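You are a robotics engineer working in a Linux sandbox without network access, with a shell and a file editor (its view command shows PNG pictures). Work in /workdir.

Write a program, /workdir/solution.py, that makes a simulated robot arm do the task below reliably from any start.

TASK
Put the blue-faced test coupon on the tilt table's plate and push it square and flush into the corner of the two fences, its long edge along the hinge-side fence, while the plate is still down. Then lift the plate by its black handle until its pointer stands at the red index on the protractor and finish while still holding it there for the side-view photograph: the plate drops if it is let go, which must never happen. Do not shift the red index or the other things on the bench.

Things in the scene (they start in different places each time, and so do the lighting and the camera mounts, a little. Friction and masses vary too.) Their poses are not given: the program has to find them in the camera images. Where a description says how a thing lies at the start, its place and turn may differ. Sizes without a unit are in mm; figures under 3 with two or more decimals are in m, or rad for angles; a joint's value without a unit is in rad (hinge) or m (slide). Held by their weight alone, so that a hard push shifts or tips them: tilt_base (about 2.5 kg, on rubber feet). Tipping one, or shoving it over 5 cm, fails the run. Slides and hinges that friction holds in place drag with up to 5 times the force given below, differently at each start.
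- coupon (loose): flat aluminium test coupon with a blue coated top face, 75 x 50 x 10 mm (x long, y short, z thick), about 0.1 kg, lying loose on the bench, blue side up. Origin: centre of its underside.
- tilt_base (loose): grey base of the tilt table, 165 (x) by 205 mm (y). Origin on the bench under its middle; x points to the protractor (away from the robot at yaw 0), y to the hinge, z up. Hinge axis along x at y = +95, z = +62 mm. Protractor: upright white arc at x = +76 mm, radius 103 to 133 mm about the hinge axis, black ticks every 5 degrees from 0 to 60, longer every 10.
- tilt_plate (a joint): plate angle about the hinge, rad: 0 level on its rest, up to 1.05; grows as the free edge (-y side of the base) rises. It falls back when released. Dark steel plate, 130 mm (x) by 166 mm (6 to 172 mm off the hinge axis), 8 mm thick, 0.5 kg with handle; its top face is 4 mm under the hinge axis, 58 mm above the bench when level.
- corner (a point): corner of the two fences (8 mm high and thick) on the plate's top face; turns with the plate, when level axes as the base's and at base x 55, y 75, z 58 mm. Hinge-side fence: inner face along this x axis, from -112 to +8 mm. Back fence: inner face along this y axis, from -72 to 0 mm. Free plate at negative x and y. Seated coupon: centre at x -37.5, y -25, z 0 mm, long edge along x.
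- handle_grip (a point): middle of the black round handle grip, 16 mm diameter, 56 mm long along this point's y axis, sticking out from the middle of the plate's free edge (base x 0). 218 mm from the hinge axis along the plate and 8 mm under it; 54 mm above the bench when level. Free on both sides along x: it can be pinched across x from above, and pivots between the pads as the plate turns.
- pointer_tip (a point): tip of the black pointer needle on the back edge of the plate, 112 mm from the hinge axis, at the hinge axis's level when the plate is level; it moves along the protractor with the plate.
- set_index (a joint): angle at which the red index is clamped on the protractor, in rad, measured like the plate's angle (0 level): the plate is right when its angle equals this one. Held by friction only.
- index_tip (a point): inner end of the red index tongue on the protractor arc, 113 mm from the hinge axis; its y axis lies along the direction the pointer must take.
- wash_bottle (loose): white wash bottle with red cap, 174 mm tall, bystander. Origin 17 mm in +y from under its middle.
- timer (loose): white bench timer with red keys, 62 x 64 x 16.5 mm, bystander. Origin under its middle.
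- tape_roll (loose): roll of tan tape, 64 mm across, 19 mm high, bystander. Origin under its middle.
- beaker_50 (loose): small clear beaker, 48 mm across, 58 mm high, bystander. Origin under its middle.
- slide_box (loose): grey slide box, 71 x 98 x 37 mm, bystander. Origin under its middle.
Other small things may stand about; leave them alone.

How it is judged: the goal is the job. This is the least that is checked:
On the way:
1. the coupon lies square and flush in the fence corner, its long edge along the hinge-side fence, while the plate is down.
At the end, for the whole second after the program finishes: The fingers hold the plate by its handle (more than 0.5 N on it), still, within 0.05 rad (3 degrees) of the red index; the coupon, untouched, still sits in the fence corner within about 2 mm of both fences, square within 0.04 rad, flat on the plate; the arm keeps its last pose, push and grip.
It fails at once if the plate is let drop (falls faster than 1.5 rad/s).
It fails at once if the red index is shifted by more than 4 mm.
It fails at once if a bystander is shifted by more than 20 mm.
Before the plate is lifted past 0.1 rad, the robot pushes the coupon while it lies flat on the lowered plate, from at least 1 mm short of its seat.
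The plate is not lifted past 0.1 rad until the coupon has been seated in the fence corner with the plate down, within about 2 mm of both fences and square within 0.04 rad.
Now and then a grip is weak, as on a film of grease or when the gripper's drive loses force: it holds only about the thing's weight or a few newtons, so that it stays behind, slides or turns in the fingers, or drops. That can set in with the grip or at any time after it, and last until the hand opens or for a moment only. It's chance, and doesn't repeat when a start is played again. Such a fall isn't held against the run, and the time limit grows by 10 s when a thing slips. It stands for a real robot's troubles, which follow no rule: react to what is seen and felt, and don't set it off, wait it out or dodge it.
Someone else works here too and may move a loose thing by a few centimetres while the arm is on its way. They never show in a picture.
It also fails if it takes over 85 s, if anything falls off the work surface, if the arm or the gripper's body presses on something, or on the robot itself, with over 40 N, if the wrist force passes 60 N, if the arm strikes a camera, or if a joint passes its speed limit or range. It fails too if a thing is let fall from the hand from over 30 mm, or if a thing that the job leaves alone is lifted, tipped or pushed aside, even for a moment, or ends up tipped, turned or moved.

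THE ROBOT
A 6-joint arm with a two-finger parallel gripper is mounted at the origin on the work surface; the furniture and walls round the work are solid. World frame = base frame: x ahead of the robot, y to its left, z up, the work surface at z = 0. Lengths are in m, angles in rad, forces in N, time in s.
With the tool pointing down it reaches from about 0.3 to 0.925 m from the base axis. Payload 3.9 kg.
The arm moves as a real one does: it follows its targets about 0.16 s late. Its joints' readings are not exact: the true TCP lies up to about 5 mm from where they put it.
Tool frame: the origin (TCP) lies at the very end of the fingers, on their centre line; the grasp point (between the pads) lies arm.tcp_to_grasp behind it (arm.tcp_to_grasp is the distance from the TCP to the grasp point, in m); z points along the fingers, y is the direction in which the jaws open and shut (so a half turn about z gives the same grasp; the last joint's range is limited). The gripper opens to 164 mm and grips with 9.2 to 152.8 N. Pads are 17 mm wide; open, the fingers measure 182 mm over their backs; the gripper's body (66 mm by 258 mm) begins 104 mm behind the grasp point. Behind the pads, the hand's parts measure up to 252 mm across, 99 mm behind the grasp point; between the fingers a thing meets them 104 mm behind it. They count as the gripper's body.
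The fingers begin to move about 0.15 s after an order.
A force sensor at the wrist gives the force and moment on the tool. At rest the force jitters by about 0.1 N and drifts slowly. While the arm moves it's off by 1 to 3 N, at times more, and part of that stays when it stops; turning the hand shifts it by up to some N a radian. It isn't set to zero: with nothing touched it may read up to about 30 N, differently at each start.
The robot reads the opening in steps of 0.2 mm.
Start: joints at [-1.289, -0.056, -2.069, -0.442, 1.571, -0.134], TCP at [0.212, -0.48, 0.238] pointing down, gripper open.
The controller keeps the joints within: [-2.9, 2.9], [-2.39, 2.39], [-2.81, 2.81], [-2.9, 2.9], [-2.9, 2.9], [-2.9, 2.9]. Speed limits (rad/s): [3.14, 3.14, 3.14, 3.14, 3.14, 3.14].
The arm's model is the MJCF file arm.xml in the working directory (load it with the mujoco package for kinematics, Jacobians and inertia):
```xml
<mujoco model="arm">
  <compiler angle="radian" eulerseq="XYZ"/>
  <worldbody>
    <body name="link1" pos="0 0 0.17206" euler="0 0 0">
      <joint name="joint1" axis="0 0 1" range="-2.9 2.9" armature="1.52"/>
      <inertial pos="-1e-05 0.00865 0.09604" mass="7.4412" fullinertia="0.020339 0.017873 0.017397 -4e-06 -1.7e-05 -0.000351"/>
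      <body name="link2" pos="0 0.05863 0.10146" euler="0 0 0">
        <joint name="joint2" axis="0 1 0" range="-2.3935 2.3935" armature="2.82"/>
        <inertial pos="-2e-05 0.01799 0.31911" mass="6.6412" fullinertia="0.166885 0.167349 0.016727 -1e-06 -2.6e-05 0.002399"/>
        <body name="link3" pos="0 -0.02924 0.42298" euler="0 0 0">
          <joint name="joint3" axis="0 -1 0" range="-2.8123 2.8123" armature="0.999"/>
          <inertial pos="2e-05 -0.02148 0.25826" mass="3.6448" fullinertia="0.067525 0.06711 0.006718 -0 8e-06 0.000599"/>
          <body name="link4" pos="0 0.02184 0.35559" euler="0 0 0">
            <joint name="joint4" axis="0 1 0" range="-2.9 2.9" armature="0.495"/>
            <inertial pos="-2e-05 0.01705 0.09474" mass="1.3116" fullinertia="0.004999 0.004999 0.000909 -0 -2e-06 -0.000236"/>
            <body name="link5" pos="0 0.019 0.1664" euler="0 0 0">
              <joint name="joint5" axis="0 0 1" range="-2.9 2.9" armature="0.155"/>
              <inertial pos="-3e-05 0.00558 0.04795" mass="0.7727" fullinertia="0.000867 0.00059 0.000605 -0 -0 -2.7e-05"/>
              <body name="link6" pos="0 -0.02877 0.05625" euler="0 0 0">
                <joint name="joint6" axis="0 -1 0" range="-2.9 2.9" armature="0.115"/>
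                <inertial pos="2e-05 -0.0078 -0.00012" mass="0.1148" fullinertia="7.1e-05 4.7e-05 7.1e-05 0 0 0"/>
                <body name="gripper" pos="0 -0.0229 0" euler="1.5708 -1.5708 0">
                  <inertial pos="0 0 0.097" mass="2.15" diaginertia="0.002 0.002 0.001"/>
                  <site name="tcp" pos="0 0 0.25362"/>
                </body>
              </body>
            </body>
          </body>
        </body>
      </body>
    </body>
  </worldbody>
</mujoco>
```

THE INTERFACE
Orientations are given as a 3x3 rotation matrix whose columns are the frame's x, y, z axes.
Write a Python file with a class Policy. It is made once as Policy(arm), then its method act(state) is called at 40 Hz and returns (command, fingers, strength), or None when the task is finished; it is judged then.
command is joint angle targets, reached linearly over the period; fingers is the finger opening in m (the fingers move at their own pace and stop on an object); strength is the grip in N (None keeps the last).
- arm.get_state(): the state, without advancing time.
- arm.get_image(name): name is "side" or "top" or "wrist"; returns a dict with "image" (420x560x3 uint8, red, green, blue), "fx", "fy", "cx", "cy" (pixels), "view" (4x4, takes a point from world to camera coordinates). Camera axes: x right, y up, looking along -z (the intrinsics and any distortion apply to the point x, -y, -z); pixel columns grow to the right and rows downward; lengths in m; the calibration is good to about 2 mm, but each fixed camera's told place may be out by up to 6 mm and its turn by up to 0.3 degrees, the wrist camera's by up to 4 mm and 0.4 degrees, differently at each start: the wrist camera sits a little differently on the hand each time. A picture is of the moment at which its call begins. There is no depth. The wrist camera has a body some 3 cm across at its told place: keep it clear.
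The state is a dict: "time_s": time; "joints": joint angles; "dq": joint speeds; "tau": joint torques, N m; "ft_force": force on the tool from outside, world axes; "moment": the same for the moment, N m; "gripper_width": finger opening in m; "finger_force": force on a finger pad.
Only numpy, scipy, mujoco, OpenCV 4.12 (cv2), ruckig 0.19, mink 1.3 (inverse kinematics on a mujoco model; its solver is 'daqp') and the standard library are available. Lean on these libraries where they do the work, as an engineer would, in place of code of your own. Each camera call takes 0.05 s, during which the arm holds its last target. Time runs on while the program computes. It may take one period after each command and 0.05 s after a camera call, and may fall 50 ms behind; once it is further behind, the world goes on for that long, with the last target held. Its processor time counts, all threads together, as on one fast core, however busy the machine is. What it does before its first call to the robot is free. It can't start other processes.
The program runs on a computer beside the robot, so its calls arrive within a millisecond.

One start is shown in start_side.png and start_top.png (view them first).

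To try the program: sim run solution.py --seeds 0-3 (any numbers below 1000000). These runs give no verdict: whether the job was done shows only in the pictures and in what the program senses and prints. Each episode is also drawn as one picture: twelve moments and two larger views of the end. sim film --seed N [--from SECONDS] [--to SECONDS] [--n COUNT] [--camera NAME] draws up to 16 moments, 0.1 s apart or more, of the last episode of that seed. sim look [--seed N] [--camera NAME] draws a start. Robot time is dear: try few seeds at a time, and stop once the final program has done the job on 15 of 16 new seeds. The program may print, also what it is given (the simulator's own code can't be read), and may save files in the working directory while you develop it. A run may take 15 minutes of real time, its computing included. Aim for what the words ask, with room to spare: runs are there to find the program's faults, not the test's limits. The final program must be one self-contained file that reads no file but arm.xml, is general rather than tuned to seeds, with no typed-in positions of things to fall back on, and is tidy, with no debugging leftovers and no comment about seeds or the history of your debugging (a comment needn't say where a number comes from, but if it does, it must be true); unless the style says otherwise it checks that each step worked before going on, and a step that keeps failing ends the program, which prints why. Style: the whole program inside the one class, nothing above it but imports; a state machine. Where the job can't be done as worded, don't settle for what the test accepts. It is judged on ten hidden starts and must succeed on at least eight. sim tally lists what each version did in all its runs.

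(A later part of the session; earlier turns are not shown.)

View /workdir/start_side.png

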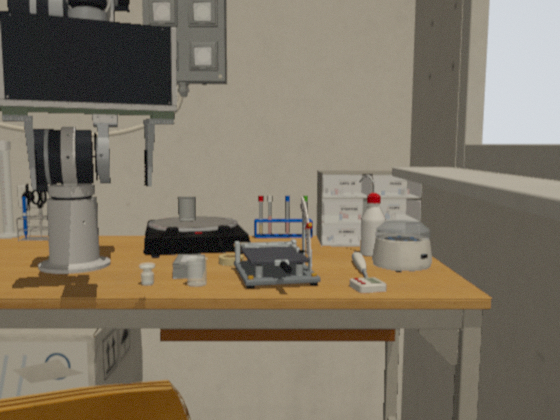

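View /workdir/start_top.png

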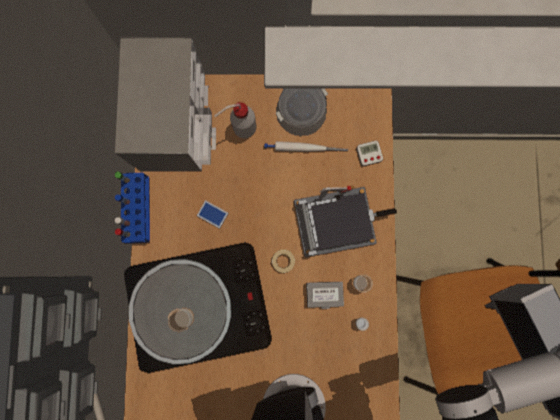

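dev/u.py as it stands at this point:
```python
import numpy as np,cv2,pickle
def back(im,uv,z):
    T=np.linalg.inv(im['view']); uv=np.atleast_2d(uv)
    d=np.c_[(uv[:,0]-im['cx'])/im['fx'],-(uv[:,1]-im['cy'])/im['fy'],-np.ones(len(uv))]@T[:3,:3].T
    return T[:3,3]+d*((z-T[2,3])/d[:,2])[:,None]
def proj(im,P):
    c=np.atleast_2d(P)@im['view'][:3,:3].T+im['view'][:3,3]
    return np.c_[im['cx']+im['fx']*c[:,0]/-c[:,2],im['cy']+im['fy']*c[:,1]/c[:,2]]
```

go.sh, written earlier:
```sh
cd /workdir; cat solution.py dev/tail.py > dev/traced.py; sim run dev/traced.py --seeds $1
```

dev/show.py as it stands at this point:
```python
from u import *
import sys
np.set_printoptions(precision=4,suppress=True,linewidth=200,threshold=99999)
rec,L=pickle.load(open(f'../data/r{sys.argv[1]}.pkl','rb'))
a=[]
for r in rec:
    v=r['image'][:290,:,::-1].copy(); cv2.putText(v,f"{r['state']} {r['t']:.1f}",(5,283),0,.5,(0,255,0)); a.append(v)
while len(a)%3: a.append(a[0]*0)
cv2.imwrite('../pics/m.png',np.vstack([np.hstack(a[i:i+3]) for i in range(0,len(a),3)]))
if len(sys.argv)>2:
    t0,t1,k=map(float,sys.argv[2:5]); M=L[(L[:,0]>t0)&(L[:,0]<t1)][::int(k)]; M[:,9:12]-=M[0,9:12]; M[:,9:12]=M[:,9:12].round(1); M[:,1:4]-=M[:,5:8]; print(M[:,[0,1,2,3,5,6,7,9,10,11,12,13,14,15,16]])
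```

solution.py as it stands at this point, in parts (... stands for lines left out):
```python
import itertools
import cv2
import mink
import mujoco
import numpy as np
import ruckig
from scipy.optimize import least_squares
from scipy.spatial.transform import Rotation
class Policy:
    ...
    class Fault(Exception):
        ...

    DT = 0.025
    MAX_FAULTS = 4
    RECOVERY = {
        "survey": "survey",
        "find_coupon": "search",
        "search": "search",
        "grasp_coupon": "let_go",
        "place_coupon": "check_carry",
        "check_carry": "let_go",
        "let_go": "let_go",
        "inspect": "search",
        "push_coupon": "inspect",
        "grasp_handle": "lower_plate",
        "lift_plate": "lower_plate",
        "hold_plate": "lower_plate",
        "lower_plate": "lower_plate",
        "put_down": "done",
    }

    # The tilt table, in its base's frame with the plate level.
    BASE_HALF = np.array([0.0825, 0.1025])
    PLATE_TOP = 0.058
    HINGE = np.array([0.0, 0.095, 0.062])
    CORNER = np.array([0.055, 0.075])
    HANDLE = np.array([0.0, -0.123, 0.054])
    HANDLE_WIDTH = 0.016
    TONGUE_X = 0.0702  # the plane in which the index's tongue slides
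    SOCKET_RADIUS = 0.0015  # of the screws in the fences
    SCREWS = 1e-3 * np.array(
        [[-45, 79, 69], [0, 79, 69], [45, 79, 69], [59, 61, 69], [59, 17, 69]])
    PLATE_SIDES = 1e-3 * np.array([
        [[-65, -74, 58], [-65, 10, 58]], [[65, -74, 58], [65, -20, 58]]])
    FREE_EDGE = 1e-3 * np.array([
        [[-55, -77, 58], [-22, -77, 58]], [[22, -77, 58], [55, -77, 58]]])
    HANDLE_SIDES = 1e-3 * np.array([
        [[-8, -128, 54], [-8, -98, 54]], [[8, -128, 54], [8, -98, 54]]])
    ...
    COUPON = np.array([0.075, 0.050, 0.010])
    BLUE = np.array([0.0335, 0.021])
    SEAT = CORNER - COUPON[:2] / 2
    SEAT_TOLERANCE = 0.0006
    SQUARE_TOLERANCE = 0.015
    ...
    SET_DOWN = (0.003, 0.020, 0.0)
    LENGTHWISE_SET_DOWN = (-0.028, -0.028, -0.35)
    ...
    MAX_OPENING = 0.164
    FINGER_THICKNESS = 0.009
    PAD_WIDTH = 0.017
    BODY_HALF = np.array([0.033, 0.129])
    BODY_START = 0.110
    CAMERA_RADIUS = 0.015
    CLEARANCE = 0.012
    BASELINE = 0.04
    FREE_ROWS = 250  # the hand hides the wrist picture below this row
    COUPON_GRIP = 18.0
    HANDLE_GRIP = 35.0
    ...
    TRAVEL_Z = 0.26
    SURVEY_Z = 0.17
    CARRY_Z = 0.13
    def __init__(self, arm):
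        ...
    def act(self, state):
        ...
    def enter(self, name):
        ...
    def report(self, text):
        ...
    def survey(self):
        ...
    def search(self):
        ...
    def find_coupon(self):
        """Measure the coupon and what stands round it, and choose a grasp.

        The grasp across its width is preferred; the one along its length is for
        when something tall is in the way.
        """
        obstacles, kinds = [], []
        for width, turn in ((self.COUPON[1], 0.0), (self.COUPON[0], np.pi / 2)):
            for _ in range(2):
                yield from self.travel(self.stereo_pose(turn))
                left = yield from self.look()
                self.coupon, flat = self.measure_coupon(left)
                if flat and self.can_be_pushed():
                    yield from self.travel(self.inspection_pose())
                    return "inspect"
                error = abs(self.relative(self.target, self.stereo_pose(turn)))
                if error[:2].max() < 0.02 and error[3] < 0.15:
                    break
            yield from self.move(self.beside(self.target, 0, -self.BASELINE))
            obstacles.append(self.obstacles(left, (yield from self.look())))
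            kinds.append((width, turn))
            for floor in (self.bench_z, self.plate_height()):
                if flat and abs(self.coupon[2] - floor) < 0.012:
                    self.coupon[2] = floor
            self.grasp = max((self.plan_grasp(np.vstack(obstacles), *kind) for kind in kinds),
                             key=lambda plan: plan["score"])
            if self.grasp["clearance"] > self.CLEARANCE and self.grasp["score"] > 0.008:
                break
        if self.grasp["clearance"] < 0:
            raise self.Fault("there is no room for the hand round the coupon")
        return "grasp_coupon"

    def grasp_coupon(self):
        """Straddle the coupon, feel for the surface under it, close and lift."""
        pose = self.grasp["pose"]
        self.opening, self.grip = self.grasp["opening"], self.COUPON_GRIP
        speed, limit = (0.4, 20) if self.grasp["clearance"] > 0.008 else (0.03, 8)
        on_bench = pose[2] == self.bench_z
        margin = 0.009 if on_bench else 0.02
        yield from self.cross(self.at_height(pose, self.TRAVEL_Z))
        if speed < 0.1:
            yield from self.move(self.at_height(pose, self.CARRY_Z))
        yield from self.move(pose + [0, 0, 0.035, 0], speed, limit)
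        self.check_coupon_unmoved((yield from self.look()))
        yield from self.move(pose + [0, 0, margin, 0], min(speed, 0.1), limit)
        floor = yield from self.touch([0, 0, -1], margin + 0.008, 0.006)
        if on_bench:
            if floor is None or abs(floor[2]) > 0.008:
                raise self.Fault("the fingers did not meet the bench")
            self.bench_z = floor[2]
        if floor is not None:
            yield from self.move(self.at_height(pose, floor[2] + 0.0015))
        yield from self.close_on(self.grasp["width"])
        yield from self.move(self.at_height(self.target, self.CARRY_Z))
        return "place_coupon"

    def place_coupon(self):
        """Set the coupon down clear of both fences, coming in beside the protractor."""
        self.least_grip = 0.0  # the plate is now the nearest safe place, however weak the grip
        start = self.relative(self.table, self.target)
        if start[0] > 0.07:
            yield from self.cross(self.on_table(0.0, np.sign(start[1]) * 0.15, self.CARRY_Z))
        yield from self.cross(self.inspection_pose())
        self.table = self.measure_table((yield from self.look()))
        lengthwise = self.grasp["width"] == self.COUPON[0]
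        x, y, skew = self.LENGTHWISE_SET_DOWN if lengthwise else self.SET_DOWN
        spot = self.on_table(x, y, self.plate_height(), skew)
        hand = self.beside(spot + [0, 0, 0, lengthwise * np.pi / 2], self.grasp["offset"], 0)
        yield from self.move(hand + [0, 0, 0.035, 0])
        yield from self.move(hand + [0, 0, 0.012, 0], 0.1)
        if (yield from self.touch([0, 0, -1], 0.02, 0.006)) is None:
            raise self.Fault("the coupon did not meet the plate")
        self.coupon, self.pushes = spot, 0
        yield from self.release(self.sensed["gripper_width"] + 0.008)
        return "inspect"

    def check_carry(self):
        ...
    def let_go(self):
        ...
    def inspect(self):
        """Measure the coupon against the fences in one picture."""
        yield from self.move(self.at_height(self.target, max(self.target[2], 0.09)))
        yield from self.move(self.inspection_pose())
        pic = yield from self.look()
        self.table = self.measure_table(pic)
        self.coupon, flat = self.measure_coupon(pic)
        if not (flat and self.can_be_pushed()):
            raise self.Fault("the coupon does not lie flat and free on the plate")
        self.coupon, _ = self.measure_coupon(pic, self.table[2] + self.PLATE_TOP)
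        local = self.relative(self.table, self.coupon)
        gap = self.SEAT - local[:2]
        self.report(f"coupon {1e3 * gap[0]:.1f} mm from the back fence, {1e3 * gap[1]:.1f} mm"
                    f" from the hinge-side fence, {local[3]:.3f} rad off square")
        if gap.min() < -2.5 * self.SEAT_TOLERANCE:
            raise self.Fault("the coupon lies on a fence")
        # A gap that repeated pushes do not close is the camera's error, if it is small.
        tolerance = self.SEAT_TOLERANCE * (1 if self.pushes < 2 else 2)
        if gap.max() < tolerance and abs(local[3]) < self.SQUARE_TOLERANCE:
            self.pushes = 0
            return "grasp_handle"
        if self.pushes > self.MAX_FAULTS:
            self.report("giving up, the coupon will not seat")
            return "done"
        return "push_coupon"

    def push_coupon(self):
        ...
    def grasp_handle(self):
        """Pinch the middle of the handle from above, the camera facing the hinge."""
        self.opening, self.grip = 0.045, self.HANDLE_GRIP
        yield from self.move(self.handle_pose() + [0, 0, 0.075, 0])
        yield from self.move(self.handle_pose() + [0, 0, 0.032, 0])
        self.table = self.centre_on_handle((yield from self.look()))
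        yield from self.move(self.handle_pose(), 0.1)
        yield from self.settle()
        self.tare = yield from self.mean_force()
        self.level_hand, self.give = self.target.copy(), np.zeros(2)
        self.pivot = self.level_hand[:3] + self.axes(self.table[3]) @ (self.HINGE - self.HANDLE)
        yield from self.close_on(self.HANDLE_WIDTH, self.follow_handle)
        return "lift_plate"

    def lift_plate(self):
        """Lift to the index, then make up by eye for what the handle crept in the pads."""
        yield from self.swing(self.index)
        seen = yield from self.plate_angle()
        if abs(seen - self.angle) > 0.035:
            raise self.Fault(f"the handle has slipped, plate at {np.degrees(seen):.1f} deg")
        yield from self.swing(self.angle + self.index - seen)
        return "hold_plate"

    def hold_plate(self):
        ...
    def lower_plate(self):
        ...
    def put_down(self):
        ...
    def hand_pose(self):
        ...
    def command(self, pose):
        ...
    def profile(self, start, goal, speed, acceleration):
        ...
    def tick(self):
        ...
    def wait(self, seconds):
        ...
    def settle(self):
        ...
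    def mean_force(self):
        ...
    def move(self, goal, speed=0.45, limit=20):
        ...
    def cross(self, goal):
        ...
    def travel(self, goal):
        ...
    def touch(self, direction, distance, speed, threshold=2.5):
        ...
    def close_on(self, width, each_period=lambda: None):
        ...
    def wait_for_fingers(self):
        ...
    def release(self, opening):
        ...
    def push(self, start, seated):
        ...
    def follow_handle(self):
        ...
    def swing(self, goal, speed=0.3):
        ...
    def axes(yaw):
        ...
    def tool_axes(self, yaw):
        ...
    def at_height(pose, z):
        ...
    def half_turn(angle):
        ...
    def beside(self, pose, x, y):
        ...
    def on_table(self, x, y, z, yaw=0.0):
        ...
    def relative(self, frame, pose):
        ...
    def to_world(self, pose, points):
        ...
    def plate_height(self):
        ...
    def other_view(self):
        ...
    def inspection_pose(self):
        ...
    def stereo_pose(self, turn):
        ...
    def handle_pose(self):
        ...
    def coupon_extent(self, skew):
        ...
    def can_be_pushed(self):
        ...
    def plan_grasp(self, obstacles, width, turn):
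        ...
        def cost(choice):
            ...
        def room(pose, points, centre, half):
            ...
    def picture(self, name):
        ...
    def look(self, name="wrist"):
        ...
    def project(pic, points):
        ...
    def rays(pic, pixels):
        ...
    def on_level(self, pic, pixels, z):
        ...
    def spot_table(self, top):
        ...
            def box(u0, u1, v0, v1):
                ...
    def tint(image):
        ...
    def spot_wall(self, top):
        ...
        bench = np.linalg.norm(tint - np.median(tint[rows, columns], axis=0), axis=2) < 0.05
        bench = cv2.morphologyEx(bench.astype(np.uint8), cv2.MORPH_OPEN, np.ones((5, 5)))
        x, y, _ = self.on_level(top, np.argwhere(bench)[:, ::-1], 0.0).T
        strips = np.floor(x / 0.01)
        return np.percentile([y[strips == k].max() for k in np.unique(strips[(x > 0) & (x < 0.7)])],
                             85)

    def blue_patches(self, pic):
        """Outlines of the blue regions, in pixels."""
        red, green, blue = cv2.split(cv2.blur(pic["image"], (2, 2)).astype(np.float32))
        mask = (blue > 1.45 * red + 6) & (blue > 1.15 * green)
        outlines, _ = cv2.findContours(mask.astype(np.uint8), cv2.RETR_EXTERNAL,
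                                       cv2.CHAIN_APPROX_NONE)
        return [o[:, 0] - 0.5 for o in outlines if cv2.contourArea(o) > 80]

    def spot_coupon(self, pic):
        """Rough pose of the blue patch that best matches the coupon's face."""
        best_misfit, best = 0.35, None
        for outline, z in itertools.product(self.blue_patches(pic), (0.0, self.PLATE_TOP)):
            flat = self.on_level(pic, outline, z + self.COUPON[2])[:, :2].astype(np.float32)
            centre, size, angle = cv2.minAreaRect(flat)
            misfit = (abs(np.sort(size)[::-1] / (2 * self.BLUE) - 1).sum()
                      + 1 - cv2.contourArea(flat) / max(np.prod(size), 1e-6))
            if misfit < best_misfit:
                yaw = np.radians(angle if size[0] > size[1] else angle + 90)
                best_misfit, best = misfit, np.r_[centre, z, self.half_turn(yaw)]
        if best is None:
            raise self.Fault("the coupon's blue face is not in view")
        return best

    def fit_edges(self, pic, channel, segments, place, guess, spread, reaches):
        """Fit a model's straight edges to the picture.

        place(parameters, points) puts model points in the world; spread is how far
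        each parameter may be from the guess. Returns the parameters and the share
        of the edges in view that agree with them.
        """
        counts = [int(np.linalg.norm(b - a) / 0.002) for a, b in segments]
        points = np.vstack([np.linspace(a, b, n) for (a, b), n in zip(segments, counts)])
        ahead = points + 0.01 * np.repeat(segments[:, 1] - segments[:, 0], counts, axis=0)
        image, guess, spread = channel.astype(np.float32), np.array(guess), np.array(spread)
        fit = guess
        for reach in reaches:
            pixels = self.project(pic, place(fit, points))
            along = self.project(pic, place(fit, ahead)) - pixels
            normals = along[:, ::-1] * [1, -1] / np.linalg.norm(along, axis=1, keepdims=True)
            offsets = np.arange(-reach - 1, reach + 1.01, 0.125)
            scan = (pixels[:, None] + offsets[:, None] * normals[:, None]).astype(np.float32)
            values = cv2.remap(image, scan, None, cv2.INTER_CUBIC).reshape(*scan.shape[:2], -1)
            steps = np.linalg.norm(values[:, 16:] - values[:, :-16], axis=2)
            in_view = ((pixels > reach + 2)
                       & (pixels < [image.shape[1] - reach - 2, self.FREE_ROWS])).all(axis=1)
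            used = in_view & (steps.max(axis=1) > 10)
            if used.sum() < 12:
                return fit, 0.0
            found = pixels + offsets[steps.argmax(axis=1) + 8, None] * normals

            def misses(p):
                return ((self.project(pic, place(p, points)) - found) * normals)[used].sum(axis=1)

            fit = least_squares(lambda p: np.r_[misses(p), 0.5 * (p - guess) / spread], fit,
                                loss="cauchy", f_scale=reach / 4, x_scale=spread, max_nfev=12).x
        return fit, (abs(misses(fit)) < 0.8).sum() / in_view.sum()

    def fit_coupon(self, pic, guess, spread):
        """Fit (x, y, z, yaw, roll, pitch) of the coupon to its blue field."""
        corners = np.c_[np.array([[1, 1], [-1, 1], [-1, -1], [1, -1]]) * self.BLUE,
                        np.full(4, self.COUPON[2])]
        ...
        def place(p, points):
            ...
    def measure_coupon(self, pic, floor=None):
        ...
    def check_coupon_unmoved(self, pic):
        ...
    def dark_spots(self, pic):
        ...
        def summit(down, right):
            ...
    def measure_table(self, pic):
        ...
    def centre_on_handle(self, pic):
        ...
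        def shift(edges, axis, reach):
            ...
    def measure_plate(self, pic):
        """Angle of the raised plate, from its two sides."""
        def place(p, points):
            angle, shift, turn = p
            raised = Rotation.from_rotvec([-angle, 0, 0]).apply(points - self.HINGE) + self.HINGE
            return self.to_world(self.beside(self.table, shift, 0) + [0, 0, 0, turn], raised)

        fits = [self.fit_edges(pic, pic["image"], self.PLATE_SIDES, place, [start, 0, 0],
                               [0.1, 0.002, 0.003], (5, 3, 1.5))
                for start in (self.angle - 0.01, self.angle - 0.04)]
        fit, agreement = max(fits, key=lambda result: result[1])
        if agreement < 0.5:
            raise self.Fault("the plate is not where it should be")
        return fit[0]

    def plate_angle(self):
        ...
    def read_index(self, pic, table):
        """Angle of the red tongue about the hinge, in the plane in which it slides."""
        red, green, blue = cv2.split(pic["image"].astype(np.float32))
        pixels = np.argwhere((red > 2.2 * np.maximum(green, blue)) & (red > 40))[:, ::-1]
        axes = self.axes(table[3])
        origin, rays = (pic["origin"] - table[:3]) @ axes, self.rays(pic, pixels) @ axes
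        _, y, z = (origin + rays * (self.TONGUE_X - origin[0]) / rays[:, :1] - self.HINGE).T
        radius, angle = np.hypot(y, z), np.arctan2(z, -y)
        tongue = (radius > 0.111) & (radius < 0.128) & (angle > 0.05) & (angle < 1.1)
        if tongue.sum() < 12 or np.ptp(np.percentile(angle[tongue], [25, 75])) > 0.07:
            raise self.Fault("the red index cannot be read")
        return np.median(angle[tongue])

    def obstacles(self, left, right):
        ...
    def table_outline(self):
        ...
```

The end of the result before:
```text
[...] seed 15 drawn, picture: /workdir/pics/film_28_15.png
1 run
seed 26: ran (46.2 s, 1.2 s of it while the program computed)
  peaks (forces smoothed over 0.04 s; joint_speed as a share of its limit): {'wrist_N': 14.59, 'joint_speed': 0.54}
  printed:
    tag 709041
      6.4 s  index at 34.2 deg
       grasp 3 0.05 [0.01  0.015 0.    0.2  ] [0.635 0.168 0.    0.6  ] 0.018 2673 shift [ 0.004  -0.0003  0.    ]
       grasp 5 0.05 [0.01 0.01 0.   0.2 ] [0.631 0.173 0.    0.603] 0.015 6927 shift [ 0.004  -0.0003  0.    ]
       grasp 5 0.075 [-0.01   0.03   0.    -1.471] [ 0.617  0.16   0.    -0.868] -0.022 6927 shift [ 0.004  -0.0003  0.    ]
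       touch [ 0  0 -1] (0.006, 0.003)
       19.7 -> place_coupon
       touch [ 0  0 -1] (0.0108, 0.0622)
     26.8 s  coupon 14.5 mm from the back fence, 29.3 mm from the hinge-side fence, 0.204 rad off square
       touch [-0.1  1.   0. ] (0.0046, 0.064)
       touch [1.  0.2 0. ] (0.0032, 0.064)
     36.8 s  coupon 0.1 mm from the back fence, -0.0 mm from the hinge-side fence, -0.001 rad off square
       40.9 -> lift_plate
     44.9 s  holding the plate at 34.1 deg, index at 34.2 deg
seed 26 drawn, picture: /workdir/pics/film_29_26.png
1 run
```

```bash
cd /workdir/dev; python - <<'E'
from u import *
import glob
np.set_printoptions(precision=4,suppress=True,linewidth=200,threshold=99999)
for f in sorted(glob.glob('../data/r*.pkl')):
    rec,L=pickle.load(open(f,'rb')); t=[r['t'] for r in rec if r['state']=='place_coupon'][-1]
    M=L[(L[:,0]>t-4)&(L[:,0]<t+1.5)&(L[:,7]>.01)]; M=M[np.argmax(M[:,13]>10):]; print(f[9:15],M[:,12].min(),M[:,12].max(),M[:,13].min().round(1))
rec,L=pickle.load(open('../data/r606769.pkl','rb')); M=L[(L[:,0]>25.8)&(L[:,0]<30)]; k=np.nonzero(abs(np.diff(M[:,12]))>2e-4)[0][-1]; print(M[max(0,k-12):k+6][:,[0,3,7,9,10,11,12,13]])
E
```

```text
046302 0.053165 0.053165 16.4
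072597 0.049755 0.049755 18.0
131883 0.04867 0.04991 6.3
173758 0.07812 0.07812 17.0
320150 0.07471 0.07471 18.0
492930 0.049755 0.049755 18.0
508950 0.07471 0.07471 18.0
604924 0.049755 0.049755 13.7
606769 0.049135 0.04991 9.3
636184 0.049755 0.049755 18.0
639716 0.05115 0.05115 17.3
648502 0.049755 0.049755 18.0
698185 0.07471 0.07471 18.0
709041 0.052855 0.052855 16.7
743246 0.049755 0.049755 18.0
751784 0.049755 0.049755 18.0
926635 0.049755 0.049755 18.0
930800 0.049755 0.049755 18.0
992087 0.07533 0.07533 17.7
[[ 28.3583   0.13     0.1301  -2.5232   3.4964 -10.8805   0.0498  17.9877]
 [ 28.3833   0.13     0.1301  -0.5997   3.006  -11.1973   0.0498  17.9891]
 [ 28.4083   0.13     0.1301  -2.6841   1.228  -10.7292   0.0498  17.9905]
 [ 28.4333   0.13     0.1301  -3.2281   1.5447 -11.1907   0.0498  17.9921]
 [ 28.4583   0.13     0.1301  -2.9476   1.3281 -11.9849   0.0498  17.9937]
 [ 28.4833   0.13     0.1301  -2.63     2.2083 -11.9891   0.0498  17.9945]
 [ 28.5083   0.13     0.13    -2.8255   1.4375 -12.0687   0.0498  17.9956]
 [ 28.5333   0.13     0.1299  -2.1972   2.1086 -11.9053   0.0498  17.9969]
 [ 28.5583   0.13     0.1298  -1.9473   2.0036 -12.6662   0.0498  17.9978]
 [ 28.5833   0.13     0.1298  -0.2745   2.6648 -12.723    0.0498  17.9986]
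 [ 28.6083   0.13     0.1298  -0.9505   2.702  -12.7436   0.0498  17.999 ]
 [ 28.6333   0.13     0.1298  -1.053    3.5194 -11.7497   0.0499  10.9807]
 [ 28.6583   0.13     0.1299  -0.6514   3.4372 -10.6303   0.0499   9.2606]
 [ 28.6833   0.13     0.1299  -0.5893   4.3835 -12.3451   0.0493  18.346 ]
 [ 28.7083   0.13     0.1299  -0.801    4.7042 -11.8835   0.0491  18.0216]
 [ 28.7333   0.13     0.1299  -1.0331   4.9537 -12.0352   0.0491  18.0005]
 [ 28.7583   0.13     0.1299  -0.9113   4.9201 -11.6237   0.0491  17.9997]
 [ 28.7833   0.13     0.1299  -1.0803   4.865  -11.4907   0.0491  17.9996]]
```

```bash
cd /workdir; cat > dev/ed7.py <<'E'
exec(open('dev/ed.py').read())
rep('''        yield from self.cross(self.inspection_pose())
''','''        # This look is taken from where a dropped coupon would stay on the plate.
        yield from self.cross(self.on_table(-0.035, 0.015 - self.other_view(), self.CARRY_Z))
''')
rep("floor[2] + 0.0015","floor[2] + 0.001")
open('solution.py','w').write(s)
E
python dev/ed7.py; cat > dev/inj.py <<'E'

_B2=Policy
class Policy(_B2):
    n1=n2=0
    def act(s,st):
        st=dict(st)
        if s.state=='lift_plate' and s.angle>.001 and s.n2<1: s.n2=1; s.fake=st['time_s']+.15
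        if st['time_s']<getattr(s,'fake',0): st['gripper_width']=0.002
        if s.state=='grasp_coupon' and s.held_width and s.n1<1: s.n1=1; s.op=st['time_s']+1.0
        r=super().act(st)
        if r and st['time_s']<getattr(s,'op',0): return r[0],(.056 if s.target[2]<.07 else 0.),r[2]
        return r
E
cat solution.py dev/tail.py dev/inj.py > dev/injected.py; sim run dev/injected.py --seeds 32
```

```text
seed 32: ran (58.06 s, 0.51 s of it while the program computed)
  peaks (forces smoothed over 0.04 s; joint_speed as a share of its limit): {'wrist_N': 17.05, 'joint_speed': 0.56}
  printed:
    tag 019393
      6.2 s  index at 39.7 deg
       grasp 3 0.05 [0. 0. 0. 0.] [0.496 0.219 0.    0.261] 0.069 1474 shift [ 0.0002 -0.0007  0.    ]
       touch [ 0  0 -1] (0.0059, 0.0031)
     14.4 s  grasp_coupon: the grip has gone weak
       touch [ 0  0 -1] (0.0023, 0.0092)
       grasp 6 0.05 [0. 0. 0. 0.] [0.495 0.22  0.003 0.259] 0.034 1441 shift [ 0.0002 -0.0007  0.    ]
       touch [ 0  0 -1] (0.0091, 0.003)
       24.8 -> place_coupon
       touch [ 0  0 -1] (0.0113, 0.0617)
     31.5 s  coupon 15.2 mm from the back fence, 30.8 mm from the hinge-side fence, -0.001 rad off square
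       touch [0.1 1.  0. ] (0.0045, 0.064)
       touch [ 1. -0.  0.] (0.0032, 0.064)
     41.1 s  coupon 0.0 mm from the back fence, -0.0 mm from the hinge-side fence, -0.000 rad off square
       45.2 -> lift_plate
     45.3 s  lift_plate: it slipped out of the fingers
       45.3 -> lower_plate
     48.3 s  coupon -0.0 mm from the back fence, -0.1 mm from the hinge-side fence, 0.001 rad off square
       52.4 -> lift_plate
     56.7 s  holding the plate at 39.8 deg, index at 39.7 deg
seed 32 drawn, picture: /workdir/pics/film_30_32.png
1 run
```

```bash
cd /workdir; sim run solution.py --seeds 100-107
```

```text
seed 100: ran (41.07 s, 0.37 s of it while the program computed)
  peaks (forces smoothed over 0.04 s; joint_speed as a share of its limit): {'wrist_N': 11.81, 'joint_speed': 0.55}
  printed:
      6.0 s  index at 37.0 deg
     22.1 s  coupon 15.8 mm from the back fence, 30.6 mm from the hinge-side fence, -0.005 rad off square
     31.7 s  coupon -0.0 mm from the back fence, 0.0 mm from the hinge-side fence, -0.001 rad off square
     39.8 s  holding the plate at 36.9 deg, index at 37.0 deg
seed 101: ran (42.03 s, 0.5 s of it while the program computed)
  peaks (forces smoothed over 0.04 s; joint_speed as a share of its limit): {'wrist_N': 14.21, 'joint_speed': 0.69}
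  printed:
      6.3 s  index at 42.6 deg
     22.6 s  coupon 11.0 mm from the back fence, 30.6 mm from the hinge-side fence, 0.006 rad off square
     32.2 s  coupon -0.0 mm from the back fence, 0.0 mm from the hinge-side fence, -0.001 rad off square
     40.7 s  holding the plate at 42.6 deg, index at 42.6 deg
seed 102: ran (63.38 s, 0.5 s of it while the program computed)
  peaks (forces smoothed over 0.04 s; joint_speed as a share of its limit): {'wrist_N': 14.91, 'joint_speed': 0.54}; upsets: ['coupon was moved 26 mm at 10.2 s']
  printed:
      6.2 s  index at 42.6 deg
     11.3 s  grasp_coupon: the coupon has moved
     27.4 s  coupon 15.2 mm from the back fence, 30.4 mm from the hinge-side fence, 0.001 rad off square
     37.0 s  coupon 0.0 mm from the back fence, -0.0 mm from the hinge-side fence, -0.000 rad off square
     45.9 s  hold_plate: the plate does not stay put, now at 42.8 deg
     53.1 s  coupon -0.0 mm from the back fence, -0.1 mm from the hinge-side fence, 0.002 rad off square
     62.1 s  holding the plate at 42.8 deg, index at 42.6 deg
seed 103: ran (43.6 s, 0.4 s of it while the program computed)
  peaks (forces smoothed over 0.04 s; joint_speed as a share of its limit): {'wrist_N': 13.95, 'joint_speed': 0.72}; upsets: ['coupon was moved 18 mm at 8.4 s']
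  printed:
      6.3 s  index at 37.2 deg
     24.3 s  coupon 12.5 mm from the back fence, 30.8 mm from the hinge-side fence, -0.005 rad off square
     34.1 s  coupon -0.0 mm from the back fence, 0.0 mm from the hinge-side fence, -0.000 rad off square
     42.3 s  holding the plate at 37.3 deg, index at 37.2 deg
seed 104: ran (31.06 s, 2.38 s of it while the program computed)
  peaks (forces smoothed over 0.04 s; joint_speed as a share of its limit): {'wrist_N': 2.73, 'joint_speed': 0.48}
  printed:
      6.2 s  index at 35.7 deg
      8.6 s  find_coupon: the coupon's blue face is not in view
     13.8 s  find_coupon: the coupon's blue face is not in view
     19.2 s  find_coupon: the coupon's blue face is not in view
     24.4 s  find_coupon: the coupon's blue face is not in view
     29.7 s  find_coupon: the coupon's blue face is not in view
     29.7 s  giving up, find_coupon keeps failing
seed 105: ran (46.88 s, 0.51 s of it while the program computed)
  peaks (forces smoothed over 0.04 s; joint_speed as a share of its limit): {'wrist_N': 14.09, 'joint_speed': 0.73}; upsets: ['coupon was moved 29 mm at 10.8 s']
  printed:
      6.3 s  index at 35.1 deg
     11.8 s  grasp_coupon: the coupon has moved
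     27.8 s  coupon 12.0 mm from the back fence, 30.4 mm from the hinge-side fence, 0.004 rad off square
     37.5 s  coupon -0.0 mm from the back fence, 0.0 mm from the hinge-side fence, 0.000 rad off square
     45.6 s  holding the plate at 35.1 deg, index at 35.1 deg
seed 106: ran (40.87 s, 0.49 s of it while the program computed)
  peaks (forces smoothed over 0.04 s; joint_speed as a share of its limit): {'wrist_N': 15.09, 'joint_speed': 0.55}
  printed:
      6.3 s  index at 29.2 deg
     22.1 s  coupon 15.0 mm from the back fence, 30.7 mm from the hinge-side fence, 0.001 rad off square
     31.9 s  coupon 0.1 mm from the back fence, 0.0 mm from the hinge-side fence, -0.000 rad off square
     39.6 s  holding the plate at 29.2 deg, index at 29.2 deg
seed 107: ran (48.83 s, 1.12 s of it while the program computed)
  peaks (forces smoothed over 0.04 s; joint_speed as a share of its limit): {'wrist_N': 14.38, 'joint_speed': 0.73}
  printed:
      6.4 s  index at 25.9 deg
     27.3 s  coupon 46.4 mm from the back fence, 80.6 mm from the hinge-side fence, -0.349 rad off square
     40.0 s  coupon -0.0 mm from the back fence, -0.0 mm from the hinge-side fence, -0.001 rad off square
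     47.5 s  holding the plate at 26.0 deg, index at 25.9 deg
seed 100 drawn, picture: /workdir/pics/film_38_100.png
seed 101 drawn, picture: /workdir/pics/film_38_101.png
seed 102 drawn, picture: /workdir/pics/film_38_102.png
seed 103 drawn, picture: /workdir/pics/film_38_103.png
seed 104 drawn, picture: /workdir/pics/film_38_104.png
seed 105 drawn, picture: /workdir/pics/film_38_105.png
seed 106 drawn, picture: /workdir/pics/film_38_106.png
seed 107 drawn, picture: /workdir/pics/film_38_107.png
8 run
```

```bash
cd /workdir; sed -i 's/if r\[1\]<.8:/if r[1]<.8 or s.angle>0:/' dev/tail.py; sh dev/go.sh 104 | head -8 | tee /tmp/a; sh dev/go.sh 102 | grep -E "tag|plate"; cd dev; python show.py $(grep tag /tmp/a | awk '{print $2}'); python -c "
import cv2; a=cv2.imread('../pics/m.png'); cv2.imwrite('../pics/m.png',a[:580])"
```

View /workdir/pics/m.png

```text
seed 104: ran (31.1 s, 2.38 s of it while the program computed)
  peaks (forces smoothed over 0.04 s; joint_speed as a share of its limit): {'wrist_N': 2.73, 'joint_speed': 0.48}
  printed:
    tag 835427
      6.2 s  index at 35.7 deg
      8.6 s  find_coupon: the coupon's blue face is not in view
     13.9 s  find_coupon: the coupon's blue face is not in view
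     19.2 s  find_coupon: the coupon's blue face is not in view
    tag 829622
       41.1 -> lift_plate
       fit lift_plate [ 0.7731 -0.0016 -0.0293] 0.76
       fit lift_plate [ 0.7369 -0.0015  0.0395] 0.45
       fit hold_plate [ 0.7472 -0.0014 -0.0296] 0.78
       fit hold_plate [ 7.076e-01  2.000e-04 -5.600e-03] 0.81
       fit hold_plate [ 0.7468 -0.0015 -0.0308] 0.82
       fit hold_plate [ 0.71   -0.0015  0.0413] 0.43
     45.9 s  hold_plate: the plate does not stay put, now at 42.8 deg
       45.9 -> lower_plate
       57.1 -> lift_plate
       fit lift_plate [ 0.7745 -0.0017 -0.0293] 0.79
       fit lift_plate [ 0.7385 -0.0015  0.0387] 0.45
       fit hold_plate [ 0.7468 -0.0016 -0.0271] 0.7
       fit hold_plate [ 0.7105 -0.0014  0.0384] 0.42
       fit hold_plate [ 0.7465 -0.0016 -0.0278] 0.79
       fit hold_plate [ 0.7102 -0.0016  0.0395] 0.43
     62.1 s  holding the plate at 42.8 deg, index at 42.6 deg
```

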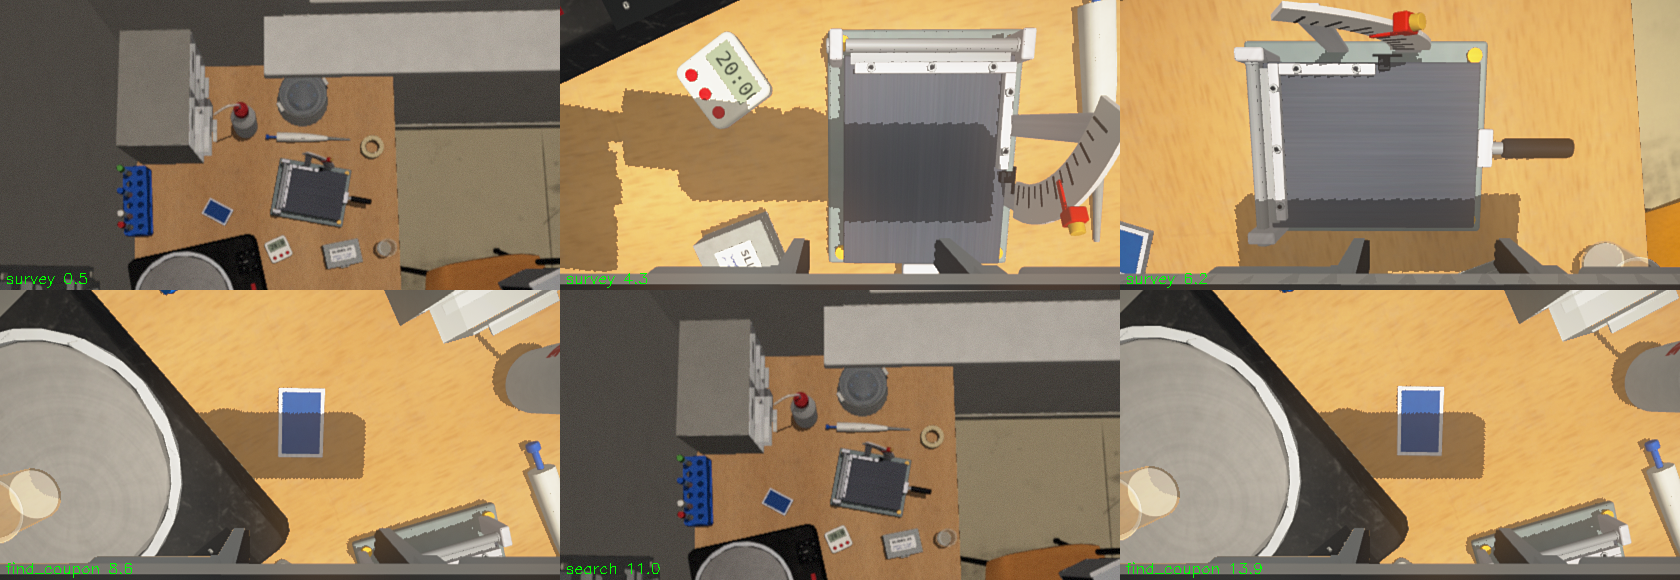

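```bash
cd /workdir/dev; python - <<'E'
from u import *
import sys,glob; sys.path.insert(0,'..')
from solution import Policy
np.set_printoptions(precision=2,suppress=True,linewidth=200)
rec,L=pickle.load(open('../data/r829622.pkl','rb'))
a=[cv2.resize([r for r in rec if r['state']==s][0]['image'][:230,180:480,::-1],None,fx=3,fy=3,interpolation=cv2.INTER_CUBIC) for s in ('lift_plate','hold_plate')]
cv2.imwrite('../pics/m.png',np.hstack(a))
P=Policy.__new__(Policy)
for f in sorted(glob.glob('../data/r*.pkl')):
    rec,L=pickle.load(open(f,'rb')); lo=[];pl=[]
    for r in rec:
        if r['state'] in('find_coupon','inspect') and r['name']=='wrist':
            g=np.array([[x,y,.01] for x in np.linspace(-.008,.008,3) for y in (-.005,.005)]); uv=P.project(r,P.to_world(r['coupon'],g*[2,1,1])).round().astype(int).clip(0,400)
            c=r['image'][uv[:,1],uv[:,0]].astype(float); c=c[c[:,2]>c[:,0]*1.1]; lo+=list(np.c_[c[:,2]/c[:,0],c[:,2]/c[:,1]])
        if r['state']=='inspect':
            uv=P.project(r,P.to_world(r['table'],np.array([[x,-.07,.058] for x in (-.0,.02,.04)]))).round().astype(int); c=r['image'][uv[:,1],uv[:,0]].astype(float); pl+=list(c[:,2]/c[:,0])
    print(f[9:15],np.min(lo,0),np.max(lo,0),np.array([max(pl or [0])]))
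E
```

View /workdir/pics/m.png

```text
019393 [3.33 1.54] [3.86 1.63] [1.07]
046302 [2.29 1.45] [3.16 1.57] [0.94]
072597 [3.36 1.55] [3.54 1.61] [0.98]
131883 [3.16 1.64] [3.31 1.67] [1.]
173758 [1.57 1.37] [3.06 1.62] [1.]
320150 [1.75 1.46] [2.86 1.61] [0.99]
492930 [3.44 1.64] [3.69 1.69] [1.07]
508950 [2.78 1.51] [3.49 1.59] [0.95]
604924 [3.32 1.61] [3.48 1.68] [1.01]
606769 [2.89 1.56] [3.6  1.68] [1.03]
636184 [2.96 1.58] [3.42 1.66] [1.02]
639716 [2.66 1.57] [3.4  1.68] [1.07]
648502 [2.89 1.53] [3.56 1.61] [1.01]
698185 [2.68 1.46] [3.66 1.58] [0.94]
709041 [2.92 1.61] [3.57 1.7 ] [1.05]
743246 [3.5  1.57] [3.89 1.68] [1.05]
751784 [2.71 1.46] [3.3  1.55] [1.]
829622 [3.25 1.62] [3.54 1.67] [1.]
835427 [1.37 1.29] [1.54 1.38] [0]
926635 [2.17 1.51] [2.84 1.57] [0.98]
930800 [3.41 1.62] [3.75 1.67] [1.03]
992087 [2.68 1.53] [3.   1.61] [0.94]
```

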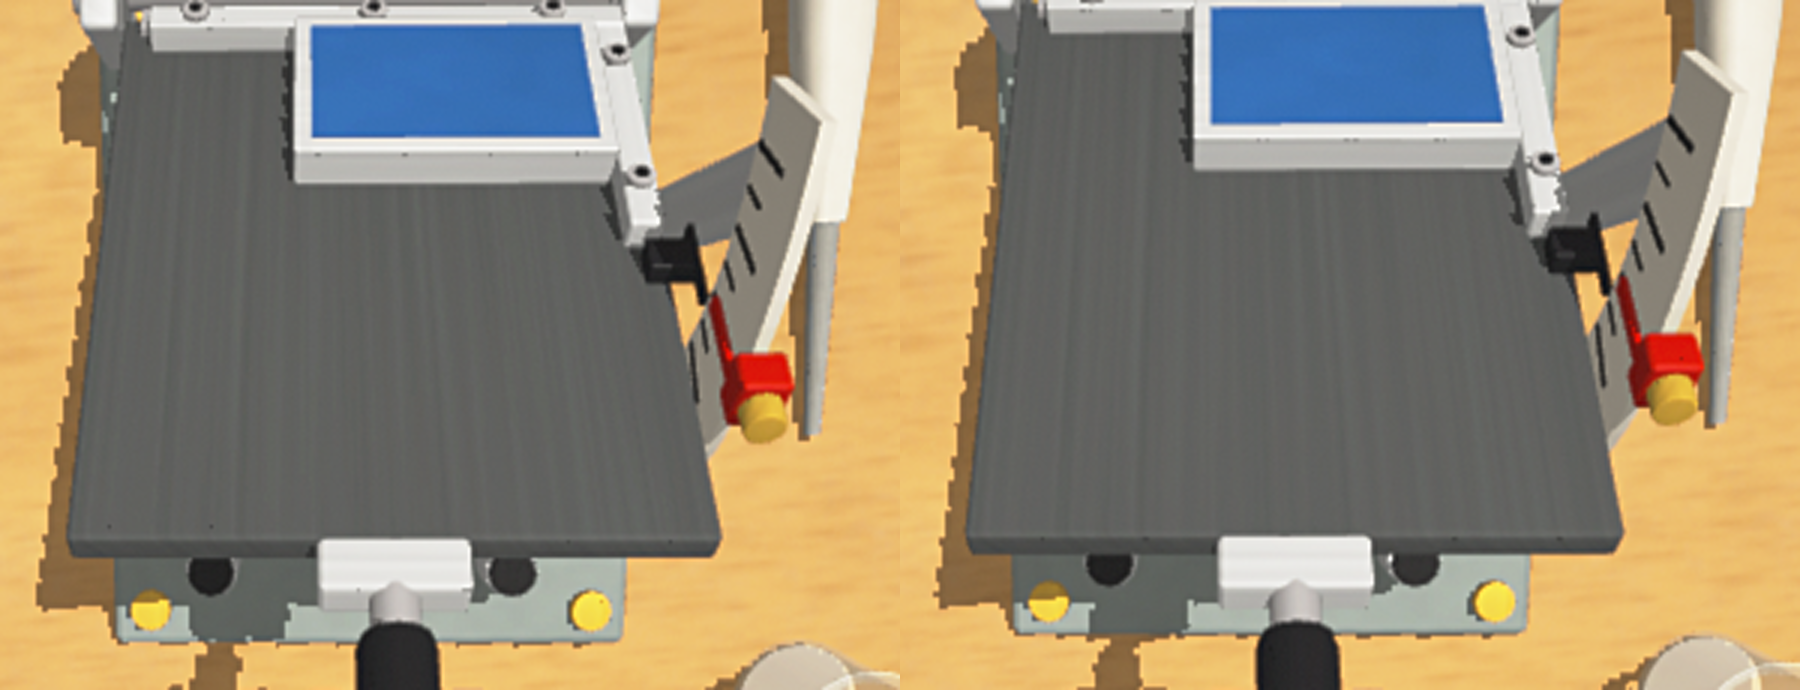

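```bash
cd /workdir; cat > dev/ed8.py <<'E'
exec(open('dev/ed.py').read())
sub('blue_patches','''
    def blue_patches(self, pic):
        """Outlines of the blue regions, in pixels; glare makes the blue pale."""
        red, green, blue = cv2.split(cv2.blur(pic["image"], (2, 2)).astype(np.float32))
        patches = []
        for ratio in (1.08, 1.2, 1.6):
            mask = (blue > ratio * red + 3) & (blue > 1.1 * green)
            outlines, _ = cv2.findContours(mask.astype(np.uint8), cv2.RETR_EXTERNAL,
                                           cv2.CHAIN_APPROX_NONE)
            patches += [o[:, 0] - 0.5 for o in outlines if cv2.contourArea(o) > 80]
        return patches
''')
rep('''            fit = least_squares(lambda p: np.r_[misses(p), 0.5 * (p - guess) / spread], fit,
                                loss="cauchy", f_scale=reach / 4, x_scale=spread, max_nfev=12).x
''','''            def residuals(p):
                """Stray edge points count for little; straying from the guess counts in full."""
                return np.r_[reach / 6 * np.arcsinh(6 * misses(p) / reach), (p - guess) / spread / 2]

            fit = least_squares(residuals, fit, x_scale=spread, max_nfev=15).x
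''')
rep('''        fits = [self.fit_edges(pic, pic["image"], self.PLATE_SIDES''','''        # Mostly by tint: the plate's shadow on the bench has a stronger edge than the plate.
        channels = np.dstack([400 * self.tint(pic["image"]), 0.2 * pic["image"][..., 1]])
        fits = [self.fit_edges(pic, channels, self.PLATE_SIDES''')
rep('''        if abs(seen - self.angle) > 0.035:
''','''        if self.angle - seen > 0.035:
''')
rep("self.swing(self.angle + self.index - seen)","self.swing(self.angle + max(self.index - seen, 0.0))")
rep("red > 2.2 *","red > 1.8 *")
open('solution.py','w').write(s)
E
python dev/ed8.py; cd dev; cat > reg2.py <<'E'
from u import *
import sys,glob,time; sys.path.insert(0,'..')
from solution import Policy
np.set_printoptions(precision=4,suppress=True,linewidth=200)
for f in sorted(glob.glob('../data/r*.pkl')):
    rec,L=pickle.load(open(f,'rb')); P=Policy.__new__(Policy); o=f[9:15]; res=[]
    P.fit_edges=lambda *a:(lambda r:(res.append(r),r)[1])(Policy.fit_edges(P,*a))
    P.table=rec[1]['table']; o+=' idx%+.4f'%(P.read_index(rec[1],P.measure_table(rec[1]))-rec[3]['index'])
    for r in rec:
        if r['state'] in('find_coupon','inspect'): P.coupon,_=P.measure_coupon(r)
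        if r['state']=='inspect':
            P.table=r['table']; P.table=P.measure_table(r); c,_=P.measure_coupon(r,P.table[2]+.058); gap=(P.SEAT-P.relative(P.table,c)[:2])*1e3
    o+=' cmin %.2f'%min(r[1] for r in res)
    g=[r for r in rec if r['state']=='grasp_handle']
    if g:
        o+=' gap %.2f %.2f'%tuple(gap); P.table=P.centre_on_handle(g[-1]); o+=' h%.2f'%res[-2][1]
        for h in [r for r in rec if r['state'] in('lift_plate','hold_plate') and r['t']>g[-1]['t']]:
            P.angle=h['angle']; an=P.measure_plate(h); b=max(res[-2:],key=lambda r:r[1]); o+=' | %.4f t%.3f a%.2f'%(an-P.angle,b[0][2],b[1])
        P.angle=h['angle']+.03; o+=' slip %.4f'%(P.measure_plate(h)-h['angle'])
    print(o)
E
python reg2.py; cd ..; for s in $(seq 200 247); do sim look --seed $s --camera top; done | awk '{print $2}' > /tmp/looks; cd dev; python - <<'E'
from u import *
import sys; sys.path.insert(0,'..')
from solution import Policy
t=dict(pickle.load(open('../data/r606769.pkl','rb'))[0][0]); P=Policy.__new__(Policy); out=[]
for f in open('/tmp/looks').read().split():
    v=cv2.imread(f); t['image']=v[:,:,::-1].copy(); T=P.spot_table(t); P.coupon=c=P.spot_coupon(t); w=P.spot_wall(t)
    pl=lambda X:cv2.polylines(v,[P.project(t,X).round().astype(np.int32)],True,(0,255,0))
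    pl(P.to_world(T,np.array([[-65,-77,58],[0,-77,58],[0,-150,58],[0,-77,58],[55,-77,58],[55,75,58],[-65,75,58]])*1e-3)); pl(P.to_world(c,np.array([[1,1,0],[1,-1,0],[-1,-1,0],[-1,1,0]])*P.COUPON/2+[0,0,.01])); pl(np.array([[.3,w,0],[.7,w,0]]))
    out.append(cv2.resize(v[110:290,100:410],None,fx=.78,fy=.78,interpolation=cv2.INTER_AREA))
cv2.imwrite('../pics/m.png',np.vstack([np.hstack(out[i:i+8]) for i in range(0,48,8)]))
E
```

View /workdir/pics/m.png

```text
019393 idx+0.0016 cmin 1.00 gap -0.02 -0.07 h0.93 | -0.0152 t-0.005 a0.96 | -0.0147 t-0.005 a1.00 | -0.0143 t-0.005 a1.00 slip -0.0144
046302 idx-0.0078 cmin 1.00 gap 0.10 0.02 h0.93 | -0.0175 t-0.005 a0.96 | -0.0152 t-0.005 a0.96 slip -0.0154
072597 idx+0.0001 cmin 1.00 gap -0.09 -0.08 h0.93 | -0.0153 t-0.007 a0.91 | -0.0127 t-0.006 a0.88 | -0.0137 t-0.006 a0.88 slip -0.0139
131883 idx-0.0017 cmin 1.00 gap 0.02 0.47 h0.93 | -0.0102 t-0.007 a0.96 | -0.0101 t-0.007 a0.96 slip -0.0101
173758 idx+0.0005 cmin 1.00 gap -0.03 -0.04 h0.93 | -0.0148 t-0.005 a0.88 | -0.0140 t-0.005 a0.90 | -0.0136 t-0.005 a0.90 slip -0.0135
320150 idx-0.0054 cmin 1.00 gap -0.11 -0.05 h0.93 | -0.0135 t-0.002 a0.88 | -0.0131 t-0.002 a0.93 | -0.0130 t-0.003 a0.91 slip -0.0131
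492930 idx+0.0003 cmin 1.00 gap -0.05 -0.05 h0.93 | -0.0201 t-0.006 a0.90 | -0.0187 t-0.006 a0.93 | -0.0187 t-0.006 a0.90 slip -0.0189
508950 idx-0.0043 cmin 0.99 gap 0.03 0.39 h0.93 | -0.0155 t-0.002 a1.00 | -0.0152 t-0.003 a1.00 slip -0.0152
604924 idx+0.0007 cmin 1.00 gap -0.00 -0.04 h0.93 | -0.0148 t-0.005 a0.97 | -0.0150 t-0.005 a0.97 | -0.0150 t-0.005 a0.97 slip -0.0149
606769 idx+0.0018 cmin 1.00 gap 0.03 -0.02 h0.93 | -0.0126 t-0.001 a0.88 | -0.0128 t-0.001 a0.88 | -0.0128 t-0.001 a0.88 slip -0.0129
636184 idx-0.0026 cmin 1.00 gap -0.04 0.01 h0.93 | -0.0182 t-0.005 a1.00 | -0.0180 t-0.005 a0.99 slip -0.0179
639716 idx-0.0056 cmin 1.00 gap 0.03 0.75 h0.93 | -0.0150 t-0.005 a0.99 | -0.0143 t-0.005 a0.99 slip -0.0142
648502 idx-0.0040 cmin 1.00 gap 0.04 -0.04 h0.93 | -0.0155 t-0.002 a0.93 | -0.0151 t-0.002 a0.94 slip -0.0153
698185 idx+0.0001 cmin 1.00 gap -0.11 0.01 h0.93 | -0.0117 t-0.006 a0.99 | -0.0122 t-0.006 a0.99 | -0.0120 t-0.006 a0.99 slip -0.0120
709041 idx+0.0006 cmin 1.00 gap 0.11 -0.01 h0.92 | -0.0163 t-0.005 a0.91 | -0.0158 t-0.005 a0.91 | -0.0158 t-0.005 a0.93 slip -0.0157
743246 idx-0.0022 cmin 1.00 gap -0.01 -0.03 h0.93 | -0.0183 t-0.005 a0.97 | -0.0178 t-0.006 a0.97 slip -0.0180
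751784 idx-0.0035 cmin 1.00 gap -0.03 -0.02 h0.93 | -0.0164 t-0.002 a0.94 | -0.0161 t-0.002 a0.94 slip -0.0161
829622 idx+0.0004 cmin 1.00 gap -0.04 -0.07 h0.93 | -0.0137 t-0.007 a0.93 | -0.0112 t-0.007 a0.97 | -0.0120 t-0.006 a0.99 slip -0.0121
835427 idx-0.0045 cmin 1.00
926635 idx-0.0030 cmin 1.00 gap -0.11 -0.05 h0.93 | -0.0150 t-0.004 a0.99 | -0.0149 t-0.004 a1.00 slip -0.0148
930800 idx-0.0000 cmin 1.00 gap -0.02 -0.06 h0.93 | -0.0224 t-0.004 a0.99 | -0.0221 t-0.004 a1.00 | -0.0217 t-0.004 a1.00 slip -0.0218
992087 idx+0.0003 cmin 1.00 gap -0.12 -0.04 h0.93 | -0.0149 t-0.002 a0.88 | -0.0137 t-0.003 a0.91 | -0.0134 t-0.003 a0.91 slip -0.0134
```

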